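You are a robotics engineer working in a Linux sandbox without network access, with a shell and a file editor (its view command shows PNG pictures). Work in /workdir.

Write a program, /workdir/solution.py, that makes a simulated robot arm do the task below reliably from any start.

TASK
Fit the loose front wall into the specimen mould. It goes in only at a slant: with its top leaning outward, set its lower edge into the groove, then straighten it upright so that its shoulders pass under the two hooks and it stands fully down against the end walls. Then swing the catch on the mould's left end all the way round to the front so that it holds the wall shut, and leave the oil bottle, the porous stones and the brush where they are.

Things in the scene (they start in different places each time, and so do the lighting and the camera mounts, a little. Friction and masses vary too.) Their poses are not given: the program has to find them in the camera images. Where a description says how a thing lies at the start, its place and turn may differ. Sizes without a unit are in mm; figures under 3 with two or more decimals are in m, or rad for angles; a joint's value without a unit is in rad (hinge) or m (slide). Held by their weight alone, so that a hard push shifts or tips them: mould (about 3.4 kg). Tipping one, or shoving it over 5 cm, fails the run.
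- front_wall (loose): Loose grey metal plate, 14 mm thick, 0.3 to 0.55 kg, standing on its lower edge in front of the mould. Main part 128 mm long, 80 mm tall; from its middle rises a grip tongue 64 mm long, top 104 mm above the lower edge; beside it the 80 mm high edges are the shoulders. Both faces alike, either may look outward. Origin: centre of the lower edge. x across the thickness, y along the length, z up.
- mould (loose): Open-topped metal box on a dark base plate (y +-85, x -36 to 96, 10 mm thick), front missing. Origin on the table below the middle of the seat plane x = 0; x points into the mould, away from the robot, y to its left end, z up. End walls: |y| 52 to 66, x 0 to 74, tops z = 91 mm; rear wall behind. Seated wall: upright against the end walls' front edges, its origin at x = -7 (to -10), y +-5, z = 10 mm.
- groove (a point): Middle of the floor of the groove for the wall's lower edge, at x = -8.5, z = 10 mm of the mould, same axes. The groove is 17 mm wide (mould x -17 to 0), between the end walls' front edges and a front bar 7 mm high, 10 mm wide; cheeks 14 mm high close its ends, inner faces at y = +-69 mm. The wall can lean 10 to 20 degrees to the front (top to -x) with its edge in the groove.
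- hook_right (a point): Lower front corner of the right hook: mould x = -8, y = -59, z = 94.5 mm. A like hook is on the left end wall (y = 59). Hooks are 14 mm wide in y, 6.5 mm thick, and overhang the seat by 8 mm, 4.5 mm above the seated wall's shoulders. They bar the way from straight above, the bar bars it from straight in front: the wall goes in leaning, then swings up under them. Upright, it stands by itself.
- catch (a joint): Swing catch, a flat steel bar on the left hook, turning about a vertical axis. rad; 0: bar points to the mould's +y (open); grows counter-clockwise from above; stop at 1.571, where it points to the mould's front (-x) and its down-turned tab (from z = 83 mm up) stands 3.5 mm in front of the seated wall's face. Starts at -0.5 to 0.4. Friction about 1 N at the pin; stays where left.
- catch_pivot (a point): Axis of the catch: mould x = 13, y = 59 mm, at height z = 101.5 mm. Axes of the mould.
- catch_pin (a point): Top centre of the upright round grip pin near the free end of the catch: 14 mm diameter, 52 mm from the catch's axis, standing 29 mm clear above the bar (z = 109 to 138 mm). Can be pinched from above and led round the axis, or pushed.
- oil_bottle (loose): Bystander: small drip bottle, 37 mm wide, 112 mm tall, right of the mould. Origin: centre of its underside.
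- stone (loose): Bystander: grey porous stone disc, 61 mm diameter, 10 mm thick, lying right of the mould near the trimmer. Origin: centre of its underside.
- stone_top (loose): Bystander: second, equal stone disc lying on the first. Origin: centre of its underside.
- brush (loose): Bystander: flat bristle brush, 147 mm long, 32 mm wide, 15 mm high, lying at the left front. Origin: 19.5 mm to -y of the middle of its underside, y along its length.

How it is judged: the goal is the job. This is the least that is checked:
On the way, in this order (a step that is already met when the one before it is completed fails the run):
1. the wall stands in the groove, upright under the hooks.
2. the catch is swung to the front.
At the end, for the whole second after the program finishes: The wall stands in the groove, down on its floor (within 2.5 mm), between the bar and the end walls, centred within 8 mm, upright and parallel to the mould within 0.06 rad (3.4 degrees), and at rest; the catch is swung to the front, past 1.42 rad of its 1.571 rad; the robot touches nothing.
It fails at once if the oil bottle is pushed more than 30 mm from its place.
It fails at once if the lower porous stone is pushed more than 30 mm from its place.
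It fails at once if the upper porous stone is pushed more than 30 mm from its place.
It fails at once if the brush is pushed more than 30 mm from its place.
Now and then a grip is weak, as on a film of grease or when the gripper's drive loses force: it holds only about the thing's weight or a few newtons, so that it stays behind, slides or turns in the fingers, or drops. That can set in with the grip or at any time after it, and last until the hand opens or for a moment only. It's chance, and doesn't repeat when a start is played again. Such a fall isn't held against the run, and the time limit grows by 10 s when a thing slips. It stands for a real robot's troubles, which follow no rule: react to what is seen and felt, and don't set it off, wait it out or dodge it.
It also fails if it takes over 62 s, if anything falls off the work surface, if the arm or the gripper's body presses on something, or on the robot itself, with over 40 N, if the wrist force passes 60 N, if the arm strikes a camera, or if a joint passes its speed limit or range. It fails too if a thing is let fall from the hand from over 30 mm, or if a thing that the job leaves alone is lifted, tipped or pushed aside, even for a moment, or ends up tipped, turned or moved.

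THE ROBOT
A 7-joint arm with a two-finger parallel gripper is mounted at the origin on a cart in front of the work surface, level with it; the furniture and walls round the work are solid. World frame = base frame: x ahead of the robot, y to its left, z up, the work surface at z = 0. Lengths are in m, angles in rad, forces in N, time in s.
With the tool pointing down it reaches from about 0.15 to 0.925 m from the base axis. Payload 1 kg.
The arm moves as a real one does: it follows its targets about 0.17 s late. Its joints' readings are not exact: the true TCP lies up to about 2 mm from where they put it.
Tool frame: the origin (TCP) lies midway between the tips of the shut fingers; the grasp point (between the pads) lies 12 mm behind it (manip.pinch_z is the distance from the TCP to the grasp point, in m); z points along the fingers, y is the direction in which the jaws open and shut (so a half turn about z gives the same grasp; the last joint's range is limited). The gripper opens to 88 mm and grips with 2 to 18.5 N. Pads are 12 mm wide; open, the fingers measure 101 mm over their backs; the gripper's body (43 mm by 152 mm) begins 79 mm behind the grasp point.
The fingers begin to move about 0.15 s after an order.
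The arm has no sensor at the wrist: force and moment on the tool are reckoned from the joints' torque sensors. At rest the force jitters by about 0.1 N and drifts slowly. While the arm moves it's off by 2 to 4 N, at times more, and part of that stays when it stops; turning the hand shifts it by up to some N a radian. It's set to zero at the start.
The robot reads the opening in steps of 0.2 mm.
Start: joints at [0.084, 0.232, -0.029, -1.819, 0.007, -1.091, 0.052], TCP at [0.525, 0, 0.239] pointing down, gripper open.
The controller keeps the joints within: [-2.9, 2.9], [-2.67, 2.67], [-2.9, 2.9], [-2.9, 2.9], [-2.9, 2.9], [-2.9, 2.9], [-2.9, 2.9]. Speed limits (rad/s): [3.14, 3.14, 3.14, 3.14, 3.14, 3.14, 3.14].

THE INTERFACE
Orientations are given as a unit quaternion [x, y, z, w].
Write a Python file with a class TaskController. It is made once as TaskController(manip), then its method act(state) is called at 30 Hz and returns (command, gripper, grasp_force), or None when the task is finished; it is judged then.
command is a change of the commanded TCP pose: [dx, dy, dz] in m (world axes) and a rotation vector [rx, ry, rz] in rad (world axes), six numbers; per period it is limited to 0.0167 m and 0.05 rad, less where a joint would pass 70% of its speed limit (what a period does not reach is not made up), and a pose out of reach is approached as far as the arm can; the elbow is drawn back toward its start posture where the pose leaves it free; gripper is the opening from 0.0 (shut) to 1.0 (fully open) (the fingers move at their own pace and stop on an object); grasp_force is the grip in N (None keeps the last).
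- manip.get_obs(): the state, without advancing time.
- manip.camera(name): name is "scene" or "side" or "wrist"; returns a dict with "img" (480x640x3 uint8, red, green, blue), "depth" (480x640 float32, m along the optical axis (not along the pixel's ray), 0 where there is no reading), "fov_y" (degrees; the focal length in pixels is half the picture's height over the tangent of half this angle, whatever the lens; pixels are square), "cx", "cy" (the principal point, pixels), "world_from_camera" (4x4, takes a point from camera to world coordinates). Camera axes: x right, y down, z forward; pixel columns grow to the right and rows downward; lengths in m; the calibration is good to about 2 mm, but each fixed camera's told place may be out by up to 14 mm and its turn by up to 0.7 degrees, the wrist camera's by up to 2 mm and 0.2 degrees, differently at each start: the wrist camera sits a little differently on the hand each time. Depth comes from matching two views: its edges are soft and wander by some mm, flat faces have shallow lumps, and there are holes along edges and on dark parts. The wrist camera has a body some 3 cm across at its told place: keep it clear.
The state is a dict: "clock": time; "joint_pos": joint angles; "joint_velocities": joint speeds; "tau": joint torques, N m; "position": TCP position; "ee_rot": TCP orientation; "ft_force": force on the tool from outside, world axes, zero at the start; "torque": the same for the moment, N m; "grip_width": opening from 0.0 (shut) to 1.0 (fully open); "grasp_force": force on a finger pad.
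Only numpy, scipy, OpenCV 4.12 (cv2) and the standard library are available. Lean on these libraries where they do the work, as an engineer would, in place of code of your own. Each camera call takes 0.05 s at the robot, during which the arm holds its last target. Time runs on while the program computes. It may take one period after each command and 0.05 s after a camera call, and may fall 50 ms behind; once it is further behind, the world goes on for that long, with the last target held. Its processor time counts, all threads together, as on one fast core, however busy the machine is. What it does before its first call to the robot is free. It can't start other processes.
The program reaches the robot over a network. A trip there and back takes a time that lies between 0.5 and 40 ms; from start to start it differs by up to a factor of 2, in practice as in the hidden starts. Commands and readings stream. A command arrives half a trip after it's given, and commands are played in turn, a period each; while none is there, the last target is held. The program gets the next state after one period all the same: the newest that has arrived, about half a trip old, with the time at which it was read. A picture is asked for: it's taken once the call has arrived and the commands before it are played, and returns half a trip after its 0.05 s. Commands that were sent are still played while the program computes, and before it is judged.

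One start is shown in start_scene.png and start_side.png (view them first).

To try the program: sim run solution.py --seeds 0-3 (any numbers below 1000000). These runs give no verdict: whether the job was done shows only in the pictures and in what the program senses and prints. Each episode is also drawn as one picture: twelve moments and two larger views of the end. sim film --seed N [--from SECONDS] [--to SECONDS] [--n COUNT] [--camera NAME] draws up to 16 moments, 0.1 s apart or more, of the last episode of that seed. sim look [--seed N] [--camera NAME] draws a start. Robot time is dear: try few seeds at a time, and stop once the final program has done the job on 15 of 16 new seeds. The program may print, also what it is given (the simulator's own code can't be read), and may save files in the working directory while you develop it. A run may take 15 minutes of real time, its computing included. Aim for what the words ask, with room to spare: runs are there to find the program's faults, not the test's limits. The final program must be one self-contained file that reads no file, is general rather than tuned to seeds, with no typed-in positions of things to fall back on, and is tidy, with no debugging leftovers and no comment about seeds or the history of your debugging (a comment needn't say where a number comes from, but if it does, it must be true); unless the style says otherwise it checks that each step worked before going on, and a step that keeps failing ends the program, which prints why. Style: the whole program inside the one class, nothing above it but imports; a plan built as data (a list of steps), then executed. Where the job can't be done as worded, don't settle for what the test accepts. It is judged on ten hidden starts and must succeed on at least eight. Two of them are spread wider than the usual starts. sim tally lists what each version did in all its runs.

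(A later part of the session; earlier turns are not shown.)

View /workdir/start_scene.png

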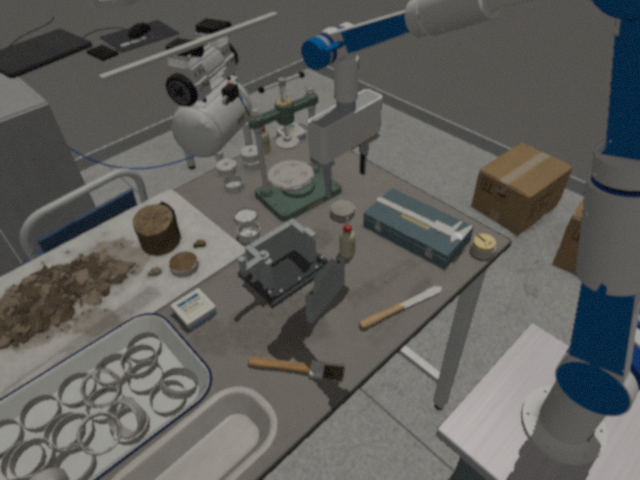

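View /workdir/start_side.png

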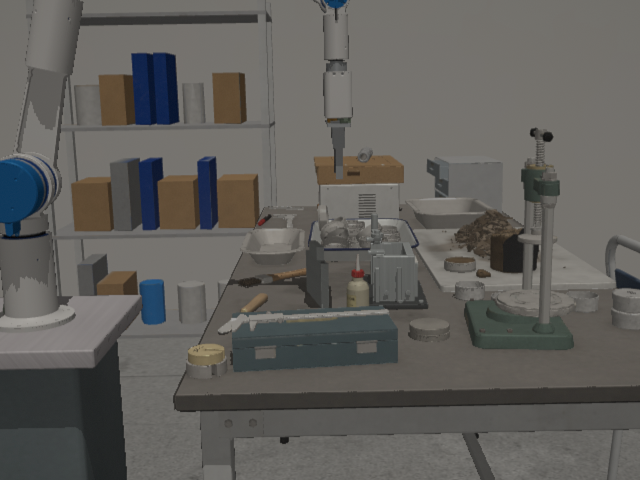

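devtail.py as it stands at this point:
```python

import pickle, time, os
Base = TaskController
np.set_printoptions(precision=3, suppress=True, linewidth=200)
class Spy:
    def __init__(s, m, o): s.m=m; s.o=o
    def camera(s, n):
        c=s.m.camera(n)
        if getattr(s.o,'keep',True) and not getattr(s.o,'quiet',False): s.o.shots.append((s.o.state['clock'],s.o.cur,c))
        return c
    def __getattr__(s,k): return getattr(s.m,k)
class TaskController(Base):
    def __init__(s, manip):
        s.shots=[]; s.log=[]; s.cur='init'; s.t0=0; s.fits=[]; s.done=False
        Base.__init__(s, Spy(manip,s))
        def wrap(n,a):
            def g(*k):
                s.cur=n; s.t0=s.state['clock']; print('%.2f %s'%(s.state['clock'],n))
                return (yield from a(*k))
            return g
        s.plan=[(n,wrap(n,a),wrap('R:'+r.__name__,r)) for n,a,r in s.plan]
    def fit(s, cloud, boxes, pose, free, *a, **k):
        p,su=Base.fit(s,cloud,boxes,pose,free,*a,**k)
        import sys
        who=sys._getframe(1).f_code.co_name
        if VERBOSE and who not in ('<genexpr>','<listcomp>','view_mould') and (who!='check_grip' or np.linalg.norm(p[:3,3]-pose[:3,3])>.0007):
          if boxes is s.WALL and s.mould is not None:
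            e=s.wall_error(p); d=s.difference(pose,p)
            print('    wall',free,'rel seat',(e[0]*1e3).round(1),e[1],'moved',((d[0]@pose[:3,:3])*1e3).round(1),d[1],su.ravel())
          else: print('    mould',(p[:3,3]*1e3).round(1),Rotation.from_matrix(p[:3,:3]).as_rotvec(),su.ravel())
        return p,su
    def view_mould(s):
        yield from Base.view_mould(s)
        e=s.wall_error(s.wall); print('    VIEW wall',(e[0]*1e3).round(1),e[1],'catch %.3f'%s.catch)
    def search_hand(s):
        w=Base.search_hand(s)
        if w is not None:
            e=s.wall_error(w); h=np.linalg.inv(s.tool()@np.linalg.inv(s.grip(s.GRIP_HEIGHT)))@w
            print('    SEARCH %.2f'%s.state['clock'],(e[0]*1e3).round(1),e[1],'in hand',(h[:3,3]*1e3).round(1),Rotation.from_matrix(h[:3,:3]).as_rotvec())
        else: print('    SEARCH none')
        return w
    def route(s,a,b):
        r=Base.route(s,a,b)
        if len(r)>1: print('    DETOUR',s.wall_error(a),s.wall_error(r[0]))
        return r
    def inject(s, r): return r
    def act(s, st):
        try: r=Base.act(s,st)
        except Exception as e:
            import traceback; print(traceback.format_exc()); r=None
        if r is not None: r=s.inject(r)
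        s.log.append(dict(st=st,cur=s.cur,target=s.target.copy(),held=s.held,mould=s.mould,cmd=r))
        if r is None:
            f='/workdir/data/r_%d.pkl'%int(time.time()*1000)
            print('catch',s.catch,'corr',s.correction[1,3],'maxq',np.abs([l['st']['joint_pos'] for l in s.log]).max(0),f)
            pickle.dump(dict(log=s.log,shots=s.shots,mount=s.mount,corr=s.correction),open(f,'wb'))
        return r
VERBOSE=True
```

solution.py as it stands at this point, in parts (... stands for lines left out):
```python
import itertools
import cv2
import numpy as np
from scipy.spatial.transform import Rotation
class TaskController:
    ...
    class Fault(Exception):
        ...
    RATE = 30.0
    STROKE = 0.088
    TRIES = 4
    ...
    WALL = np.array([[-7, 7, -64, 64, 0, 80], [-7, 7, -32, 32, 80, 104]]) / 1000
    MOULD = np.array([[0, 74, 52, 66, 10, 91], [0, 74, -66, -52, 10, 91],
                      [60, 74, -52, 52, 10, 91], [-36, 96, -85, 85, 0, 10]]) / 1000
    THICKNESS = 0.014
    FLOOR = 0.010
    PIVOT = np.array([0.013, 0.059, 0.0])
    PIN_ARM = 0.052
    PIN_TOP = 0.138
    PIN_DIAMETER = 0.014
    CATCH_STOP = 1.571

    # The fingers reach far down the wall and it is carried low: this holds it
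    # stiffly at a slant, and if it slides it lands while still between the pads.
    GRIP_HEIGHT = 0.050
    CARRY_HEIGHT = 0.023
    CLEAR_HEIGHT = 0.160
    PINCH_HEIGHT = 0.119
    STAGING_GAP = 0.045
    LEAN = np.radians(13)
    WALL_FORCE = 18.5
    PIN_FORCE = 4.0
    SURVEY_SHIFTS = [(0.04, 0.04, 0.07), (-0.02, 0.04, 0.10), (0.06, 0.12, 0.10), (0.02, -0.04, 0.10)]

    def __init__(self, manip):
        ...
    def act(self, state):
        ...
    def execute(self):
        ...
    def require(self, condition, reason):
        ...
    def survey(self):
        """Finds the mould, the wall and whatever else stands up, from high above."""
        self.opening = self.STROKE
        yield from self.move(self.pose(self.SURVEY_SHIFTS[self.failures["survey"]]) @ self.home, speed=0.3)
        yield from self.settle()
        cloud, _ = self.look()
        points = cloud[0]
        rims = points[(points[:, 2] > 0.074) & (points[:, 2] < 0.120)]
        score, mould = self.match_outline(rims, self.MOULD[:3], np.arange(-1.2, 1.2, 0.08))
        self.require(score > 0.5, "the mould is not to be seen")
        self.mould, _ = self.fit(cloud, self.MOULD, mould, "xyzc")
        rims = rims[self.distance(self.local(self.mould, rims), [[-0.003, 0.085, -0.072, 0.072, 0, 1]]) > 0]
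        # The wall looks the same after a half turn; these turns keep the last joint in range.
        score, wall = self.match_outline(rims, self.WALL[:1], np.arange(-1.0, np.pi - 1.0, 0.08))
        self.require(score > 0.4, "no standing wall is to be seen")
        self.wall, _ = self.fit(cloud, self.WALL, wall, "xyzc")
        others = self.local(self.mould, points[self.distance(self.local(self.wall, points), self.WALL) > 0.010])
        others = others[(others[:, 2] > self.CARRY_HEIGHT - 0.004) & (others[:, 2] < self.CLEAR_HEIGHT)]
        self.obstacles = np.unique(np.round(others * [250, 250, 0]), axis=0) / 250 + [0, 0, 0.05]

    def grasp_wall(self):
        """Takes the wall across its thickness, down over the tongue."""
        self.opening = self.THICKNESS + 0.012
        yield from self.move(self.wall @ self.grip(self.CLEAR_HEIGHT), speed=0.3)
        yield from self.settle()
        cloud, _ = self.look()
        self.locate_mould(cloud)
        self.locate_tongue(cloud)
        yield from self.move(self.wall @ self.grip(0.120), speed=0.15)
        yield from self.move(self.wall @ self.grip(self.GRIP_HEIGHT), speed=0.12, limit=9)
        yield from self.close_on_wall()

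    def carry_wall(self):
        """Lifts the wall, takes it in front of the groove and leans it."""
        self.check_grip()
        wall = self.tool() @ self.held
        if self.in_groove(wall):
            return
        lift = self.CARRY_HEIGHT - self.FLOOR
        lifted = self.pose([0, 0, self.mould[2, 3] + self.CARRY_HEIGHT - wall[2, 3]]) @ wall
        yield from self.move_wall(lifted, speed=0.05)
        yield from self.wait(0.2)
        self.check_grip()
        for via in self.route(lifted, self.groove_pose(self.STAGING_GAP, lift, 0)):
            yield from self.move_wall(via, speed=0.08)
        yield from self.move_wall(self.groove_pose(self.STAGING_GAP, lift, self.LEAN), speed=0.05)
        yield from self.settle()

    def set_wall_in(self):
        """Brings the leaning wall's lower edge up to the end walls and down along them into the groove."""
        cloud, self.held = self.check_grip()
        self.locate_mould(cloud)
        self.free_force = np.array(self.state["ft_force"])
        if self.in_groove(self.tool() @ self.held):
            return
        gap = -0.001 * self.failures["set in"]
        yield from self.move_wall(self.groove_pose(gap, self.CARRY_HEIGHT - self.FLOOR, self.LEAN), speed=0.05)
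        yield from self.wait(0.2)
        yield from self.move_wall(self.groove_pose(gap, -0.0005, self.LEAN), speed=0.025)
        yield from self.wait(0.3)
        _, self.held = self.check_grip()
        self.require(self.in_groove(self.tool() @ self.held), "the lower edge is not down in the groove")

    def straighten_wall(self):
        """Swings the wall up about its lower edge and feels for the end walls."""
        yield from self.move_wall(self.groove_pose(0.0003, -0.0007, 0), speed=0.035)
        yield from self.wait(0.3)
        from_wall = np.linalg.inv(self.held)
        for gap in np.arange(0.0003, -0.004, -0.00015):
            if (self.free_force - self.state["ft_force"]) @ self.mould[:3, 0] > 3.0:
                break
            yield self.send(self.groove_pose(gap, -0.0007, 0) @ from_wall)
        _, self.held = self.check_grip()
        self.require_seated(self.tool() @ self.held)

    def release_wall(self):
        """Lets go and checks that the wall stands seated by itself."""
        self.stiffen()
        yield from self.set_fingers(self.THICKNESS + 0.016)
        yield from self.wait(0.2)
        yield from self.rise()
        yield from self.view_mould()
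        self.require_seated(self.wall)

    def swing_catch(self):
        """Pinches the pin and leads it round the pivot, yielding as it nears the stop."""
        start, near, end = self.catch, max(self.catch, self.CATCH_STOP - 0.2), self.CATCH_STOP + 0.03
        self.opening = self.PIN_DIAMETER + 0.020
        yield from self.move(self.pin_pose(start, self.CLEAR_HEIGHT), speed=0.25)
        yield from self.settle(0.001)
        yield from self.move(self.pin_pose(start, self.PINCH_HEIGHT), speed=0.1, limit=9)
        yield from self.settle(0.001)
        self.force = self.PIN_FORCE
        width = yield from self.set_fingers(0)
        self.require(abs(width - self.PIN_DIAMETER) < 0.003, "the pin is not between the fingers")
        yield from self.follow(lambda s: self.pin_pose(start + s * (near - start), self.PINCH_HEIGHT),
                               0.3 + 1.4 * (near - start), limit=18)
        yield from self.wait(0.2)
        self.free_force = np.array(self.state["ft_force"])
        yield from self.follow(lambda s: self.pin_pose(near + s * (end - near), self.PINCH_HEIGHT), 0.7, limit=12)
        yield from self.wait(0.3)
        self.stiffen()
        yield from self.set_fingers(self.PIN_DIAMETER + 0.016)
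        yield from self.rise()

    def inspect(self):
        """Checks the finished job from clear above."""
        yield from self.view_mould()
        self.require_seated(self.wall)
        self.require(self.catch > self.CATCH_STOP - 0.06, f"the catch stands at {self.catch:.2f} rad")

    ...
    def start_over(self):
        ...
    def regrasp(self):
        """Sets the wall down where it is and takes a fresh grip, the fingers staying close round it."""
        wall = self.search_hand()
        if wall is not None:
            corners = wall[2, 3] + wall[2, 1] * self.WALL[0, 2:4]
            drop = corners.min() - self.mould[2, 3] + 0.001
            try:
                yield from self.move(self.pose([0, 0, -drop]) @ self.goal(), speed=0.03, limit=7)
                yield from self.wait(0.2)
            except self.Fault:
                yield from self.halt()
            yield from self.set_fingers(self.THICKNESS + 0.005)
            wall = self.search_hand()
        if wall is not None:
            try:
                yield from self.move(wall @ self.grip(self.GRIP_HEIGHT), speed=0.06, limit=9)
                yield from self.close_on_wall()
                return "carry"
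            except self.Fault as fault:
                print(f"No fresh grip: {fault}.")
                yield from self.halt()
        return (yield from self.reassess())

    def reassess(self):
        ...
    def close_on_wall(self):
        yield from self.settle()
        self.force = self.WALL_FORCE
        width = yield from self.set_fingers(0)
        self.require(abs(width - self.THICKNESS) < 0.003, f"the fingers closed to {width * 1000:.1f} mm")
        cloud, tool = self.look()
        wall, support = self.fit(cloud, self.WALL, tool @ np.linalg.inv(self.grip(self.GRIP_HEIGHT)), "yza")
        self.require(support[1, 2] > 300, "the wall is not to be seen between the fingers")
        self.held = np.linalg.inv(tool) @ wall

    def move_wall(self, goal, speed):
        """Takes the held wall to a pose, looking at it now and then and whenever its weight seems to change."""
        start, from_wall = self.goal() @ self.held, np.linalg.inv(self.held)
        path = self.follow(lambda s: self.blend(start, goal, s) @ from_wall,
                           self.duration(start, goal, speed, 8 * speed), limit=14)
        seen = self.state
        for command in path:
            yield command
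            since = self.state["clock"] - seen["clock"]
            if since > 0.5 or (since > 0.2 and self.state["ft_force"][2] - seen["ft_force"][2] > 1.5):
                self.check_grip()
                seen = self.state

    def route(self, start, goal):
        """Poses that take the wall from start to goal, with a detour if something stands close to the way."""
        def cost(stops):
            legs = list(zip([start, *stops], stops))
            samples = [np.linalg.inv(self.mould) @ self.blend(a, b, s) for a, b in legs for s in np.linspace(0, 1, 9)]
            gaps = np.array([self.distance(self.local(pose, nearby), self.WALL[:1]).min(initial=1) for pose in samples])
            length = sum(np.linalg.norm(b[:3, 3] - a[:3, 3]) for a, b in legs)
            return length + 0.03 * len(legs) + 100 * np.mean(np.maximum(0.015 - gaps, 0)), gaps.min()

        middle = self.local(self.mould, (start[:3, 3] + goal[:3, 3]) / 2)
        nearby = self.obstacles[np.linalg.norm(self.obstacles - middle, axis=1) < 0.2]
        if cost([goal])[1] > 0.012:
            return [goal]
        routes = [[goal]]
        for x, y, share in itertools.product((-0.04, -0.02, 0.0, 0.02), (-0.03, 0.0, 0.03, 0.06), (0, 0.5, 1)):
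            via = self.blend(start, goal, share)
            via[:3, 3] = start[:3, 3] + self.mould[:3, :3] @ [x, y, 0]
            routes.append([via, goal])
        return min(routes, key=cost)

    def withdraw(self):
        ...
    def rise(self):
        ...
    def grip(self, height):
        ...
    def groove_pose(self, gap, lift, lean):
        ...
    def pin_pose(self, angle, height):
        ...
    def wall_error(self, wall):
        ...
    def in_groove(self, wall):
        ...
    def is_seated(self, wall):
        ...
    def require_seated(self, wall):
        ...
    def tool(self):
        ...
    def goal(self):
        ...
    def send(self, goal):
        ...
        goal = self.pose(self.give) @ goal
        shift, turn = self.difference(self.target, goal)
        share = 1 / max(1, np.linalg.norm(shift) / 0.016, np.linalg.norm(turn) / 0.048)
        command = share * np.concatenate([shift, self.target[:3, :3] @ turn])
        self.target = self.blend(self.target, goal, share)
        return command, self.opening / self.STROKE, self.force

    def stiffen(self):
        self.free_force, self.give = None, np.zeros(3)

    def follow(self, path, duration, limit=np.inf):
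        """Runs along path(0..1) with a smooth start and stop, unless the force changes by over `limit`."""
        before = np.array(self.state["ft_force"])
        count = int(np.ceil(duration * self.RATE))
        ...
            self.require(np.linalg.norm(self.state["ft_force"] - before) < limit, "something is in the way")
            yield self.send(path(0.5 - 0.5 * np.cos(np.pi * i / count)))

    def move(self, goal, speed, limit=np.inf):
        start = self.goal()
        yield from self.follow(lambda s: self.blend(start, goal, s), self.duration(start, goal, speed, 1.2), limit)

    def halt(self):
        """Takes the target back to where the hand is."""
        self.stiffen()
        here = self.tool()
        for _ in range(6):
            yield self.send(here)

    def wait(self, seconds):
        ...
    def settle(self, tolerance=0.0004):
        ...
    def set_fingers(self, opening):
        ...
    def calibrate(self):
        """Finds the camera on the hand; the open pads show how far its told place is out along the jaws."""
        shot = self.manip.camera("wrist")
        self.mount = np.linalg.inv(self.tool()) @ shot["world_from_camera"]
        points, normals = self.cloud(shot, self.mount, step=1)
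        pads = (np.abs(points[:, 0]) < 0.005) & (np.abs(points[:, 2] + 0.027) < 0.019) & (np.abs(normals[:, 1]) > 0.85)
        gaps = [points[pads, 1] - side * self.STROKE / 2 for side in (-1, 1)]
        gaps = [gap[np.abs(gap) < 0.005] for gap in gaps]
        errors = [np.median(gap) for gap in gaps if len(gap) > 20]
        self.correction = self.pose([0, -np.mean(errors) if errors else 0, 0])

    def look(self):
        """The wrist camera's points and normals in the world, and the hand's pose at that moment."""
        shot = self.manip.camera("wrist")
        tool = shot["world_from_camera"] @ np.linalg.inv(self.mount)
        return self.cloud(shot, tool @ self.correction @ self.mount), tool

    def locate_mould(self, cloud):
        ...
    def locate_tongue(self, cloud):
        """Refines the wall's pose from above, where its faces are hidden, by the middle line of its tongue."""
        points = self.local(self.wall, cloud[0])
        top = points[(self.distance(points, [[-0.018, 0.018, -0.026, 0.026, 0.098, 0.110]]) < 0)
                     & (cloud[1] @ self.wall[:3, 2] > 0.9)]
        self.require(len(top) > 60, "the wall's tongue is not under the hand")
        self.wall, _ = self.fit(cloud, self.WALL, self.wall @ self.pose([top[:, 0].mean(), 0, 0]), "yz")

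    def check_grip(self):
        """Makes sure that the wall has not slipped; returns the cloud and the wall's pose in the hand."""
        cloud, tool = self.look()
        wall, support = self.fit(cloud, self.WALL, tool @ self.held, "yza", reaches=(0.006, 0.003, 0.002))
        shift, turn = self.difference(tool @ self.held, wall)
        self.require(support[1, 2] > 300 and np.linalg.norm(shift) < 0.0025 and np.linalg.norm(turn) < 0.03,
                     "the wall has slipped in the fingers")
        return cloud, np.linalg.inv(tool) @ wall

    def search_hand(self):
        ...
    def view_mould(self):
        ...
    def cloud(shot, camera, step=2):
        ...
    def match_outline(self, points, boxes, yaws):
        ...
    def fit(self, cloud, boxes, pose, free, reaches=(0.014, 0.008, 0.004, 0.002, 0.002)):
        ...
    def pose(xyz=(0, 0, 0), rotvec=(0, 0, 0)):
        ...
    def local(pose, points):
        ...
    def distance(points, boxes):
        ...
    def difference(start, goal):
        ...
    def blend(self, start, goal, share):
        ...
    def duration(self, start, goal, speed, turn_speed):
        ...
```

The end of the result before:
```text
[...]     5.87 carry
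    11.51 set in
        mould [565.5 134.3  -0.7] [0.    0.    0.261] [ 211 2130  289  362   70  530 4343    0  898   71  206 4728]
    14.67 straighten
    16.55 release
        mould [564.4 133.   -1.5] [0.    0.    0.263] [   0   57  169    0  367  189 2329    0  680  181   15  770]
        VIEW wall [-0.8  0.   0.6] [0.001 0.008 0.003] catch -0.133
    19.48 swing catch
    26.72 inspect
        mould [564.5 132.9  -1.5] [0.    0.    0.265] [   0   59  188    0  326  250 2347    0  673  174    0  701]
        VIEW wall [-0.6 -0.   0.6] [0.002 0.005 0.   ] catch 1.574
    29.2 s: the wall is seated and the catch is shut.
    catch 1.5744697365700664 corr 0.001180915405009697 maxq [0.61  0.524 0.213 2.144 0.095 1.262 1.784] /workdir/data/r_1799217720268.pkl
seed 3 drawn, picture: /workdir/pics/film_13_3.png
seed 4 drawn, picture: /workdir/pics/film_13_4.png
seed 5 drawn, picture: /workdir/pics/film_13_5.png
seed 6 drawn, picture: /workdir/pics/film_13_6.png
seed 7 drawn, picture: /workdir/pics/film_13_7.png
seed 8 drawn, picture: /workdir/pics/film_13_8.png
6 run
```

```bash
cd /workdir; python3 - <<'E'
s=open('solution.py').read()
s=s.replace("""        cloud, _ = self.look()
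        self.locate_mould(cloud)
        self.locate_tongue(cloud)
""","""        seen = self.wall[:3, 3]
        self.locate_tongue(self.look()[0])
        # The distant view misplaced wall and mould alike.
        self.mould = self.pose(self.wall[:3, 3] - seen) @ self.mould
""")
open('solution.py','w').write(s)
E
cat > inj.py <<'E'

Dev=TaskController
class TaskController(Dev):
    ti=None; over=False
    def inject(s,r):
        t=s.state['clock']
        if s.over: return r
        if s.ti is None and s.cur==STEP and t-s.t0>=DELAY: s.ti=t; print('    INJECT %.2f'%t)
        if s.ti is not None:
            if s.opening>0 or t-s.ti>DUR: s.over=True; return r
            return (r[0],r[1],2.0) if MODE=='force' else (r[0],0.0146/0.088,r[2])
        return r
E
mk(){ cat solution.py devtail.py inj.py > dev_$1.py; echo "STEP='$2';DELAY=$3;DUR=$4;MODE='$5'" >> dev_$1.py; }
mk a carry 2.2 99 open; mk b 'set in' 1.2 99 open; mk c 'set in' 0.7 0.07 open
sim run dev_a.py --seeds 5 | cut -c1-170;sim run dev_b.py --seeds 9 | cut -c1-170;sim run dev_c.py --seeds 10 | cut -c1-170
```

```text
seed 5: stopped at 34.97 s: the program stopped with an error, or used up its computing time (34.97 s)
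  peaks (forces smoothed over 0.04 s; joint_speed as a share of its limit): {'wrist_N': 7.27, 'joint_speed': 0.37}
  printed:
    Traceback (most recent call last):
      File "/workdir/dev_a.py", line 622, in act
        pickle.dump(dict(log=s.log,shots=s.shots,mount=s.mount,corr=s.correction),open(f,'wb'))
        ~~~~~~~~~~~^^^^^^^^^^^^^^^^^^^^^^^^^^^^^^^^^^^^^^^^^^^^^^^^^^^^^^^^^^^^^^^^^^^^^^^^^^^^
    OSError: [Errno 27] File too large
    0.00 survey
        mould [596.4 140.4  -2.3] [ 0.     0.    -0.041] [   1  371   86    0    8  105   33    0  209   10   40 1504]
        wall xyzc rel seat [-117.3 -154.5   -9.2] [ 0.     0.    -0.423] moved [-3.2 -5.5 -1.5] [ 0.     0.    -0.024] [469  12  55 107  14  63]
    0.97 grasp
        wall yz rel seat [-113.4 -155.1   -8.8] [ 0.     0.    -0.423] moved [-0.   1.1  0.4] [0. 0. 0.] [  2   3 214   3  34 354]
        wall yza rel seat [-117.3 -154.7   -8.7] [ 0.     0.001 -0.423] moved [-0.  -0.2  0.7] [ 0.002  0.    -0.   ] [   9   14  781   32  273 1490]
    6.37 carry
        INJECT 8.68
    8.9 s: 'carry' failed: the wall has slipped in the fingers.
    9.16 R:regrasp
        SEARCH 9.16 [-102.2 -125.7   -8.8] [-0.     0.001 -0.336] in hand [ -0.4  -5.1 -22. ] [ 0.002  0.001 -0.004]
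        SEARCH 10.24 [-103.2 -125.5   -8.8] [ 0.     0.002 -0.35 ] in hand [ -0.    3.3 -19.6] [0.005 0.    0.   ]
        wall yza rel seat [-102.4 -125.7   -8.7] [ 0.     0.001 -0.35 ] moved [-0.  -0.1 -0.4] [0.001 0.    0.   ] [   9   15  762   46  265 1501]
    11.56 carry
    17.39 set in
        mould [600.5 138.4  -1.5] [ 0.     0.    -0.039] [ 194 2082  290  366   65  550 4255    0  873  146  194 4701]
    20.70 straighten
    22.63 release
        mould [598.9 137.5  -2. ] [ 0.     0.    -0.039] [   0   56  183    0  318  183 2296    0  655  150    6  779]
        VIEW wall [-0.4  0.   0.5] [ 0.     0.005 -0.   ] catch 0.318
    25.68 swing catch
    32.37 inspect
        mould [598.6 136.8  -2. ] [ 0.     0.    -0.024] [   0   61  175    0  313  239 2336    0  649  164    0  727]
        VIEW wall [-0.5 -0.   0.4] [ 0.001  0.004 -0.   ] catch 1.592
    34.9 s: the wall is seated and the catch is shut.
    catch 1.592135926790193 corr -0.00016825379981784752 maxq [0.626 0.569 0.245 2.103 0.123 1.262 2.106] /workdir/data/r_1799217786581.pkl
seed 5 drawn, picture: /workdir/pics/film_14_5.png
1 run
seed 9: ran (30.56 s)
  peaks (forces smoothed over 0.04 s; joint_speed as a share of its limit): {'wrist_N': 7.38, 'joint_speed': 0.37}
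  printed:
    0.00 survey
        mould [595.3 127.9   0.6] [0.    0.    0.264] [   0  358   86    0   16  100   69    0  233    7   35 1487]
        wall xyzc rel seat [-96.8 -50.1  -9.8] [ 0.     0.    -0.074] moved [-2.6  4.9  0.7] [ 0.    0.   -0.01] [543   0  67 120   6  79]
    0.97 grasp
        wall yz rel seat [-94.4 -49.8  -9.6] [ 0.     0.    -0.074] moved [0.  0.5 0.2] [0. 0. 0.] [  6   3 214   0  25 362]
        wall yza rel seat [-96.5 -50.1  -9.6] [-0.001  0.001 -0.074] moved [-0.   0.3  0.2] [-0.  0.  0.] [  11    7  787   46  267 1578]
    5.62 carry
    9.94 set in
        mould [597.4 128.1   0.3] [0.    0.    0.259] [ 199 2094  282  351   82  542 4190    0  883  183  199 4650]
        INJECT 11.15
        wall yza rel seat [-6.8 -0.2 10. ] [ 0.001 -0.227  0.001] moved [-0.   0.2 -5.5] [ 0.003 -0.    -0.   ] [   7    6  724   24  236 1424]
    11.3 s: 'set in' failed: the wall has slipped in the fingers.
    11.63 R:regrasp
        SEARCH 11.63 [-2.1 -0.2  1.9] [-0.    -0.229  0.001] in hand [ -1.3   0.7 -14.3] [ 0.002  0.001 -0.   ]
        SEARCH 13.02 [-5.7  0.2  1.3] [-0.001 -0.23   0.001] in hand [ 0.1  1.4 -8.3] [ 0.003 -0.     0.   ]
        wall yza rel seat [-2.8  0.5  2. ] [-0.    -0.235  0.002] moved [ 0.   0.3 -0.4] [ 0.001  0.    -0.   ] [  18    5  788   62  265 1602]
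    14.20 carry
    14.20 set in
        mould [597.3 128.3   0.5] [0.    0.    0.258] [  11 2320  267  174   38  801 4145    0 1190  186  247 3641]
    14.20 straighten
    16.46 release
        mould [596.5 127.3   0.2] [0.   0.   0.26] [   0   63  179    0  233  187 2325    0  662  222    8  845]
        VIEW wall [-1.9 -0.   0.3] [-0.     0.006 -0.005] catch 0.012
    19.48 swing catch
    26.66 inspect
        mould [596.5 127.3   0.2] [0.    0.    0.262] [   0   61  190    0  252  242 2326    0  643  204    0  814]
        VIEW wall [-1.9 -0.   0.3] [ 0.     0.007 -0.009] catch 1.585
    29.2 s: the wall is seated and the catch is shut.
    catch 1.5847355970713792 corr -0.0002970551106038326 maxq [0.574 0.562 0.209 2.071 0.11  1.262 1.751] /workdir/data/r_1799217826025.pkl
seed 9 drawn, picture: /workdir/pics/film_15_9.png
1 run
seed 10: stopped at 38.53 s: the program stopped with an error, or used up its computing time (38.53 s)
  peaks (forces smoothed over 0.04 s; joint_speed as a share of its limit): {'wrist_N': 8.66, 'joint_speed': 0.38}
  printed:
    Traceback (most recent call last):
      File "/workdir/dev_c.py", line 622, in act
        pickle.dump(dict(log=s.log,shots=s.shots,mount=s.mount,corr=s.correction),open(f,'wb'))
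        ~~~~~~~~~~~^^^^^^^^^^^^^^^^^^^^^^^^^^^^^^^^^^^^^^^^^^^^^^^^^^^^^^^^^^^^^^^^^^^^^^^^^^^^
    OSError: [Errno 27] File too large
    0.00 survey
        mould [569.3 140.9  -0.2] [0.    0.    0.059] [   0  362   96    0   28   96   11    0  162   22   37 1499]
        wall xyzc rel seat [-109.7  -62.9   -9.5] [0.    0.    0.209] moved [-3.2  4.4  0.3] [ 0.     0.    -0.012] [634   4  55 119   5  82]
    0.97 grasp
        wall yz rel seat [-106.   -61.6  -10.2] [0.    0.    0.209] moved [ 0.   0.5 -0.7] [0. 0. 0.] [  2   2 215   0  39 334]
        wall yza rel seat [-109.3  -63.3   -9.5] [0.    0.001 0.209] moved [ 0.  -0.2 -0.3] [ 0.001  0.    -0.   ] [   7   11  781   43  266 1606]
    5.42 carry
        wall yza rel seat [-110.3  -63.4   -9.4] [-0.     0.003  0.209] moved [-0.  -0.  -3.5] [ 0.  0. -0.] [   2    6  748   15  240 1498]
    6.0 s: 'carry' failed: the wall has slipped in the fingers.
    6.23 R:regrasp
        SEARCH 6.23 [-109.2  -63.3   -9.5] [-0.     0.001  0.208] in hand [ 0.1  0.1 -7.7] [ 0.002  0.    -0.   ]
        SEARCH 7.32 [-109.6  -63.4   -9.4] [-0.     0.002  0.209] in hand [-0.  -0.2 -1.5] [ 0.003  0.    -0.   ]
        wall yza rel seat [-109.4  -63.3   -9.4] [-0.     0.003  0.209] moved [ 0.   0.3 -0.3] [ 0.001 -0.    -0.   ] [   7    9  787   34  259 1592]
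    8.30 carry
    13.14 set in
        mould [574.2 141.5  -0.7] [0.    0.    0.064] [ 221 2076  289  373   71  510 4314    0  871  221  216 4634]
        INJECT 13.87
        wall yza rel seat [-26.6   0.8   9.8] [ 0.002 -0.228 -0.003] moved [ 0.   0.2 -5.5] [0.003 0.    0.   ] [   1    5  717   15  221 1413]
    14.1 s: 'set in' failed: the wall has slipped in the fingers.
    14.34 R:regrasp
        SEARCH 14.34 [-21.6   1.2   6.7] [ 0.    -0.23  -0.003] in hand [-1.   0.6 -9.9] [0.002 0.001 0.   ]
        SEARCH 15.49 [-25.7   0.8   5.6] [-0.    -0.228 -0.003] in hand [ 0.1  0.6 -9.9] [ 0.005 -0.    -0.   ]
        wall yza rel seat [-24.3   1.    6.1] [ 0.    -0.23  -0.003] moved [ 0.   0.2 -0.2] [ 0.001 -0.     0.   ] [   6    8  777   47  263 1588]
    16.67 carry
        DETOUR (array([-0.024,  0.001,  0.013]), array([ 0.   , -0.23 , -0.003])) (array([-0.064, -0.029,  0.013]), array([ 0.   , -0.23 , -0.003]))
    20.52 set in
        mould [574.3 141.4  -0.7] [0.    0.    0.065] [ 207 2120  286  369   73  513 4275    0  874  231  209 4614]
    23.77 straighten
    25.68 release
        mould [573.1 140.9  -0.7] [0.    0.    0.068] [   0   59  186    0  249  207 2333    0  659  201   16  728]
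        VIEW wall [-0.   0.   0.2] [ 0.     0.    -0.001] catch -0.099
    28.63 swing catch
    35.94 inspect
        mould [573.  141.   -0.7] [0.    0.    0.068] [   0   62  174    0  233  239 2342    0  655  167    0  700]
        VIEW wall [ 0.1 -0.   0.2] [-0.002 -0.001 -0.001] catch 1.567
    38.4 s: the wall is seated and the catch is shut.
    catch 1.5667564679499912 corr 0.0018669950859942046 maxq [0.642 0.537 0.212 2.165 0.112 1.262 2.015] /workdir/data/r_1799217869870.pkl
seed 10 drawn, picture: /workdir/pics/film_16_10.png
1 run
```

```bash
cd /workdir; rm data/r_*; python3 - <<'E'
s=open('solution.py').read()
def rep(a,b):
    global s
    assert s.count(a)==1,a
    s=s.replace(a,b)
def between(a,b,new):
    global s
    i=s.index(a);j=s.index(b,i);s=s[:i]+new+s[j:]
rep("PINCH_HEIGHT = 0.119","PIN_HEIGHT = 0.119")
rep("""        if self.in_groove(wall):
            return
        lift =""","""        if self.in_groove(wall):
            return
        self.stiffen()
        lift =""")
rep("""        self.free_force = np.array(self.state["ft_force"])
        if self.in_groove(self.tool() @ self.held):
            return
""","""        if self.in_groove(self.tool() @ self.held):
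            return
        self.soften()
""")
between("    def straighten_wall","    def release_wall",'''    def straighten_wall(self):
        """Swings the wall upright with its weight off the floor, feels for the end walls and stands it down."""
        yield from self.move_wall(self.groove_pose(0.0003, 0.001, 0), speed=0.035)
        yield from self.wait(0.2)
        from_wall = np.linalg.inv(self.held)
        inward = [self.groove_pose(gap, 0.001, 0) @ from_wall for gap in np.arange(0.0003, -0.005, -0.00015)]
        yield from self.feel(inward, self.mould[:3, 0], force=4.0)
        yield from self.move(self.pose([0, 0, -0.002]) @ self.goal(), speed=0.01)
        yield from self.wait(0.2)
        _, self.held = self.check_grip()
        self.require_seated(self.tool() @ self.held)

''')
between("    def swing_catch","    def inspect",'''    def swing_catch(self):
        """Leads the pin round to the stop, loosely between the fingers so as not to drag the mould along."""
        start, near = self.catch, max(self.catch, self.CATCH_STOP - 0.06)
        self.opening, self.force = self.PIN_DIAMETER + 0.020, self.PIN_FORCE
        yield from self.move(self.pin_pose(start, self.CLEAR_HEIGHT), speed=0.25)
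        yield from self.settle(0.001)
        yield from self.move(self.pin_pose(start, self.PIN_HEIGHT), speed=0.1, limit=9)
        yield from self.set_fingers(self.PIN_DIAMETER + 0.002)
        yield from self.follow(lambda s: self.pin_pose(start + s * (near - start), self.PIN_HEIGHT),
                               0.3 + 1.4 * (near - start), limit=15)
        yield from self.wait(0.3)
        self.soften()
        onward = [self.pin_pose(angle, self.PIN_HEIGHT) for angle in np.arange(near, self.CATCH_STOP + 0.1, 0.003)]
        yield from self.feel(onward, -self.mould[:3, 1], force=2.5)
        self.stiffen()
        yield from self.set_fingers(self.PIN_DIAMETER + 0.016)
        yield from self.rise()

''')
rep('''        """Sets the wall down where it is and takes a fresh grip, the fingers staying close round it."""
''','''        """Sets the wall down where it is and takes a fresh grip, the fingers staying close round it."""
        yield from self.settle(0.001)
''')
rep("""        self.force = self.WALL_FORCE
        width =""","""        self.soften()
        self.force = self.WALL_FORCE
        width =""")
rep("""self.require(support[1, 2] > 300, "the wall is not to be seen between the fingers")""",
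    """self.require(support[1, 2] > 300 and support[1, 1] > 40, "the tongue is not to be seen between the fingers")""")
rep("""            yield command
            since""","""            yield command
            self.require(self.state["grasp_force"] > self.WALL_FORCE / 2, "the grip has gone weak")
            self.require(self.state["grip_width"] * self.STROKE < self.THICKNESS + 0.003, "the wall pries the fingers apart")
            since""")
between("        def cost(stops):","        routes = [[goal]]",'''        def clearance(wall):
            return self.distance(self.local(np.linalg.inv(self.mould) @ wall, nearby), self.WALL[:1]).min(initial=1)

        def shortfall(stops):
            legs = zip([start, *stops], stops)
            return max(0, wanted - min(clearance(self.blend(a, b, s)) for a, b in legs for s in np.linspace(0.1, 1, 8)))

        def cost(stops):
            places = np.array([stop[:3, 3] for stop in [start, *stops]])
            return np.linalg.norm(np.diff(places, axis=0), axis=1).sum() + 0.03 * len(stops) + 50 * shortfall(stops)

        middle = self.local(self.mould, (start[:3, 3] + goal[:3, 3]) / 2)
        nearby = self.obstacles[np.linalg.norm(self.obstacles - middle, axis=1) < 0.2]
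        wanted = min(0.015, clearance(start) - 0.002, clearance(goal) - 0.002)
        if shortfall([goal]) == 0:
            return [goal]
''')
rep('''    def stiffen(self):
''','''    def soften(self):
        self.free_force = np.array(self.state["ft_force"])

    def stiffen(self):
''')
rep('''    def halt(self):''','''    def feel(self, poses, direction, force):
        """Creeps through the poses until something resists the move along `direction` with `force`."""
        for pose in poses:
            if (self.free_force - self.state["ft_force"]) @ direction > force:
                return
            yield self.send(pose)

    def halt(self):''')
rep('''        shot = self.manip.camera("wrist")
        tool = shot''','''        shot = self.manip.camera("wrist")
        self.state = self.manip.get_obs()
        tool = shot''')
between("        points = self.local(self.wall, cloud[0])\n        top","    def check_grip",'''        points = self.local(self.wall, cloud[0])
        top = points[(self.distance(points, [[-0.018, 0.018, -0.05, 0.05, 0.100, 0.110]]) < 0)
                     & (cloud[1] @ self.wall[:3, 2] > 0.9)]
        self.require(len(top) > 60, "the wall's tongue is not under the hand")
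        middle = [np.median(top[:, 0]), np.percentile(top[:, 1], [2, 98]).mean(), 0]
        self.wall, _ = self.fit(cloud, self.WALL, self.wall @ self.pose(middle), "yz")

''')
rep("by the middle line of its tongue","by the top of its tongue")
open('solution.py','w').write(s)
s=open('devtail.py').read()
rep("        if getattr(s.o,'keep',True) and not getattr(s.o,'quiet',False):","        import sys\n        if sys._getframe(2).f_code.co_name!='check_grip' and len(s.o.shots)<16:")
open('devtail.py','w').write(s)
E
cat solution.py devtail.py > dev.py; sim run dev.py --seeds 11-16 | cut -c1-150
```

```text
seed 11: ran (35.18 s, 0.24 s of it while the program computed)
  peaks (forces smoothed over 0.04 s; joint_speed as a share of its limit): {'wrist_N': 7.0, 'joint_speed': 0.38}
  printed:
    0.00 survey
        mould [535.  178.7  -1.6] [ 0.     0.    -0.188] [   4  306   98   11   28   88   98    0  169   73   34 1294]
        wall xyzc rel seat [ -79.2 -140.1   -8.9] [ 0.     0.    -0.212] moved [-3.  -2.2 -0.4] [ 0.    0.   -0.04] [688   5  56 130   6  73]
    1.03 grasp
        wall yz rel seat [ -73.  -136.5   -9.1] [ 0.     0.    -0.212] moved [ 0.   1.4 -0.2] [0. 0. 0.] [  2   6 197   1  29 320]
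        wall yza rel seat [ -78.8 -140.6   -8.5] [-0.     0.001 -0.212] moved [-0.  -0.5  0.1] [ 0.001  0.    -0.   ] [   8   13  769   44  266 1610]
    6.21 carry
    6.9 s: 'carry' failed: the wall has slipped in the fingers.
    7.08 R:regrasp
        SEARCH 7.35 [ -77.9 -141.6   -8.6] [-0.001 -0.    -0.212] in hand [  0.   -1.8 -16.2] [ 0.001 -0.    -0.   ]
        SEARCH 8.47 [ -79.8 -141.1   -8.5] [ 0.001  0.004 -0.212] in hand [ -0.    0.1 -11.6] [ 0.006 -0.    -0.   ]
        wall yza rel seat [ -79.  -141.1   -8.5] [ 0.     0.003 -0.212] moved [-0.  -0.1 -0.4] [ 0.  0. -0.] [  10    3  754   58  271 1595]
    9.62 carry
    15.12 set in
        mould [540.9 179.7  -1.2] [ 0.     0.    -0.194] [ 225 2122  284  359   58  537 4308    0  898  195  218 4768]
    18.24 straighten
    20.48 release
        mould [539.1 179.   -1.7] [ 0.     0.    -0.191] [   0   66  170    0  304  222 2327    0  637  167    9  715]
        VIEW wall [-0.4 -0.   0.5] [-0.002  0.004 -0.003] catch 0.239
    23.62 swing catch
    31.12 inspect
        mould [539.  179.3  -1.7] [ 0.     0.    -0.189] [   0   71  172    0  277  232 2348    0  663  143    0  705]
        VIEW wall [-0.5 -0.   0.5] [-0.001  0.005 -0.005] catch 1.580
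    33.8 s: the wall is seated and the catch is shut.
    catch 1.5804568136538197 corr 6.469900901526215e-05 maxq [0.773 0.522 0.211 2.187 0.186 1.263 2.432] /workdir/data/r_1799218009697.pkl
seed 12: ran (39.45 s, 0.39 s of it while the program computed)
  peaks (forces smoothed over 0.04 s; joint_speed as a share of its limit): {'wrist_N': 8.14, 'joint_speed': 0.39}
  printed:
    0.00 survey
        mould [539.5 172.2   2. ] [ 0.     0.    -0.102] [   0  336   96    9   45   84   66    0  199   66   33 1314]
        wall xyzc rel seat [ -38.  -195.7  -10.2] [ 0.     0.    -0.299] moved [-3.4 -4.9  1.9] [ 0.     0.    -0.041] [479  22  40 103  10  87]
    1.04 grasp
        wall yz rel seat [ -33.4 -195.1  -10.2] [ 0.     0.    -0.299] moved [ 0.   1.2 -0. ] [0. 0. 0.] [  3   2 205   2  29 353]
        wall yza rel seat [ -38.  -196.   -10.1] [ 0.     0.001 -0.299] moved [-0.  -0.2  0.3] [ 0.002 -0.    -0.   ] [  11    5  783   49  254 1598]
    6.42 carry
        DETOUR (array([-0.038, -0.196,  0.013]), array([ 0.   ,  0.001, -0.299])) (array([-0.038, -0.196,  0.013]), array([-0.,  0., -0.]))
        wall yza rel seat [ -37.7 -190.9    9.4] [ 0.012 -0.     0.   ] moved [-0.   0.7 -4.1] [ 0.013 -0.     0.   ] [  10    0  739   27  228 1513]
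    9.1 s: 'carry' failed: the wall has slipped in the fingers.
    9.34 R:regrasp
        SEARCH 9.62 [ -37.7 -188.9    9.8] [ 0.01  -0.     0.002] in hand [-0.2  0.5 -3.9] [0.014 0.    0.   ]
        SEARCH 11.51 [ -36.9 -190.   -10.1] [ 0.001 -0.001  0.001] in hand [ 0.  -0.1 -3.6] [ 0.005 -0.    -0.   ]
        wall yza rel seat [ -36.4 -190.   -10.1] [ 0.001 -0.001  0.   ] moved [ 0.   0.3 -0.5] [0.001 0.    0.   ] [  10   13  770   40  251 1560]
    12.63 carry
    19.43 set in
        mould [542.4 170.    1.5] [ 0.     0.    -0.103] [ 197 2063  285  344   64  538 4247    0  873  111  211 4676]
    22.58 straighten
    25.17 release
        mould [541.5 169.7   1.5] [ 0.     0.    -0.103] [   0   66  159    0  282  236 2330    0  636  184    5  722]
        VIEW wall [-0.1  0.   0.1] [-0.     0.001  0.001] catch 0.319
    28.28 swing catch
    35.42 inspect
        mould [541.4 169.5   1.6] [ 0.     0.    -0.097] [   0   71  158    0  307  237 2334    0  631  200    0  764]
        VIEW wall [-0.  -0.   0.1] [-0.002  0.    -0.001] catch 1.593
    38.1 s: the wall is seated and the catch is shut.
    catch 1.593065798201579 corr 0.00045483403436396425 maxq [0.751 0.504 0.243 2.132 0.154 1.263 2.283] /workdir/data/r_1799217998520.pkl
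seed 13: ran (30.97 s, 0.13 s of it while the program computed)
  peaks (forces smoothed over 0.04 s; joint_speed as a share of its limit): {'wrist_N': 6.43, 'joint_speed': 0.38}
  printed:
    0.00 survey
        mould [589.  108.6  -1.2] [ 0.     0.    -0.066] [   0  260  102    0    0   77   14    0  195   13    8 1628]
        wall xyzc rel seat [-140.   -70.6   -9.2] [ 0.     0.    -0.456] moved [-3.5 -2.6 -0.4] [ 0.     0.    -0.002] [608   5  47 120   6  71]
    1.03 grasp
        wall yz rel seat [-135.   -69.3   -8.5] [ 0.     0.    -0.456] moved [-0.   0.9  0.7] [0. 0. 0.] [  0   3 208   4  29 355]
        wall yza rel seat [-139.6  -70.7   -8.4] [-0.001  0.001 -0.455] moved [-0.  -0.1  0.5] [ 0.  0. -0.] [  13    5  797   51  270 1633]
    6.37 carry
    11.22 set in
        mould [591.4 107.9  -0.2] [ 0.     0.    -0.055] [ 220 2115  297  355   51  565 4351    0  912  134  188 4832]
    14.31 straighten
    16.55 release
        mould [590.  106.6  -0.8] [ 0.     0.    -0.049] [   0   50  183    0  252  174 2336    0  663  225    4  775]
        VIEW wall [-0.3 -0.   0.6] [-0.003  0.004 -0.004] catch 0.056
    19.49 swing catch
    26.96 inspect
        mould [590.1 106.7  -0.8] [ 0.     0.    -0.051] [   0   45  196    0  217  227 2365    0  646  206    0  718]
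        VIEW wall [-0.6 -0.   0.6] [-0.001  0.007 -0.   ] catch 1.573
    29.6 s: the wall is seated and the catch is shut.
    catch 1.5734807139604563 corr -0.0005161011306123488 maxq [0.594 0.548 0.23  2.159 0.124 1.263 2.223] /workdir/data/r_1799217989398.pkl
seed 14: ran (30.55 s, 0.12 s of it while the program computed)
  peaks (forces smoothed over 0.04 s; joint_speed as a share of its limit): {'wrist_N': 8.75, 'joint_speed': 0.39}
  printed:
    0.00 survey
        mould [586.1 115.4   1.6] [0.    0.    0.314] [   2  321   94    0    3   77   51    0  226    5   32 1475]
        wall xyzc rel seat [-154.9    4.    -9.8] [ 0.     0.    -0.168] moved [-3.7  5.4  1.8] [0.    0.    0.026] [705   3  49 148   4  72]
    1.03 grasp
        wall yz rel seat [-151.4    4.2  -10.4] [ 0.     0.    -0.168] moved [ 0.   1.5 -0.6] [0. 0. 0.] [  5  10 205   0  33 345]
        wall yza rel seat [-154.4    3.6   -9.9] [-0.001 -0.    -0.168] moved [ 0.  -0.2 -0.5] [ 0.  0. -0.] [  10    4  754   38  270 1568]
    5.57 carry
    10.33 set in
        mould [588.5 115.8   0.8] [0.    0.    0.307] [ 206 2092  294  351   80  536 4189    0  870  190  207 4363]
    13.45 straighten
    16.23 release
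        mould [587.5 115.3   0.9] [0.    0.    0.306] [   0   70  165    0  299  222 2329    0  662  217   12  753]
        VIEW wall [ 0.1 -0.   0. ] [ 0.002  0.002 -0.003] catch 0.308
    19.14 swing catch
    26.51 inspect
        mould [587.7 115.6   0.9] [0.    0.    0.305] [   0   71  166    0  305  247 2333    0  647  212    0  711]
        VIEW wall [-0.2 -0.   0.1] [ 0.003  0.003 -0.005] catch 1.600
    29.2 s: the wall is seated and the catch is shut.
    catch 1.5995705155174595 corr -2.796175948395485e-05 maxq [0.575 0.548 0.196 2.174 0.094 1.263 1.669] /workdir/data/r_1799217985120.pkl
seed 15: ran (33.57 s, 0.12 s of it while the program computed)
  peaks (forces smoothed over 0.04 s; joint_speed as a share of its limit): {'wrist_N': 7.93, 'joint_speed': 0.38}
  printed:
    0.00 survey
        mould [555.9 180.4   3.5] [ 0.     0.    -0.178] [   4  351  112    6   58  101   63    0  201   62   47 1426]
        wall xyzc rel seat [ -69.3 -214.9   -9.6] [0.    0.    0.153] moved [-4.3  1.4  3.8] [0.    0.    0.015] [703   5  60 141   7  71]
    1.05 grasp
        wall yz rel seat [ -65.5 -215.2  -10.9] [0.    0.    0.153] moved [ 0.   0.9 -1.3] [0. 0. 0.] [  5   2 207   2  39 316]
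        wall yza rel seat [ -69.  -214.8   -9.9] [0.003 0.001 0.153] moved [-0.   0.2 -0.5] [ 0.004  0.    -0.   ] [   7    8  760   26  256 1556]
    5.78 carry
    13.00 set in
        mould [559.5 179.    2.2] [ 0.     0.    -0.182] [ 214 2092  285  359   75  523 4240    0  879  210  207 4607]
    16.21 straighten
    18.89 release
        mould [558.5 179.5   2.4] [ 0.     0.    -0.177] [   0   76  166    0  242  250 2336    0  655  174    5  701]
        VIEW wall [ 0. -0. -0.] [ 0.     0.004 -0.006] catch 0.036
    21.91 swing catch
    29.54 inspect
        mould [558.4 179.5   2.4] [ 0.     0.    -0.178] [   0   68  163    0  232  234 2367    0  663  158    0  704]
        VIEW wall [ 0. -0.  0.] [ 0.001  0.005 -0.003] catch 1.599
    32.2 s: the wall is seated and the catch is shut.
    catch 1.59856727072722 corr 0.002227361527149663 maxq [0.746 0.559 0.237 2.154 0.155 1.263 2.372] /workdir/data/r_1799218031282.pkl
seed 16: ran (30.72 s, 0.12 s of it while the program computed)
  peaks (forces smoothed over 0.04 s; joint_speed as a share of its limit): {'wrist_N': 9.26, 'joint_speed': 0.38}
  printed:
    0.00 survey
        mould [574.5 102.6   0.9] [0.    0.    0.001] [   0  234   96    0    1   81    9    0  189   44   10 1614]
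        wall xyzc rel seat [-71.7 -93.3  -9.2] [0.    0.    0.504] moved [-2.8  3.   1.7] [ 0.     0.    -0.015] [592   2  54 130   3  82]
    1.04 grasp
        wall yz rel seat [-68.4 -91.5  -9.5] [0.    0.    0.504] moved [ 0.   0.8 -0.3] [0. 0. 0.] [  3   5 203   0  30 344]
        wall yza rel seat [-71.4 -93.1  -8.9] [0.003 0.002 0.504] moved [-0.   0.4 -0. ] [ 0.005 -0.     0.   ] [   7    9  764   52  264 1611]
    5.32 carry
    9.75 set in
        mould [579.3 104.2   0.8] [ 0.     0.    -0.001] [ 231 2094  284  361   61  519 4299    0  876  254  207 4751]
    13.00 straighten
    15.65 release
        mould [578.2 103.7   0.5] [ 0.  0. -0.] [   0   54  175    0  331  197 2305    0  653  161    9  738]
        VIEW wall [-0.8  0.   0.4] [0.001 0.011 0.001] catch -0.111
    18.57 swing catch
    26.67 inspect
        mould [578.2 103.8   0.5] [ 0.     0.    -0.003] [   0   57  177    0  262  231 2354    0  656  153    0  694]
        VIEW wall [-0.7  0.   0.4] [0.002 0.011 0.004] catch 1.590
    29.4 s: the wall is seated and the catch is shut.
    catch 1.5903146330418643 corr 0.0008848251006456902 maxq [0.601 0.535 0.221 2.107 0.115 1.263 2.018] /workdir/data/r_1799218022173.pkl
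seed 11 drawn, picture: /workdir/pics/film_22_11.png
seed 12 drawn, picture: /workdir/pics/film_22_12.png
seed 13 drawn, picture: /workdir/pics/film_22_13.png
seed 14 drawn, picture: /workdir/pics/film_22_14.png
seed 15 drawn, picture: /workdir/pics/film_22_15.png
seed 16 drawn, picture: /workdir/pics/film_22_16.png
6 run
```

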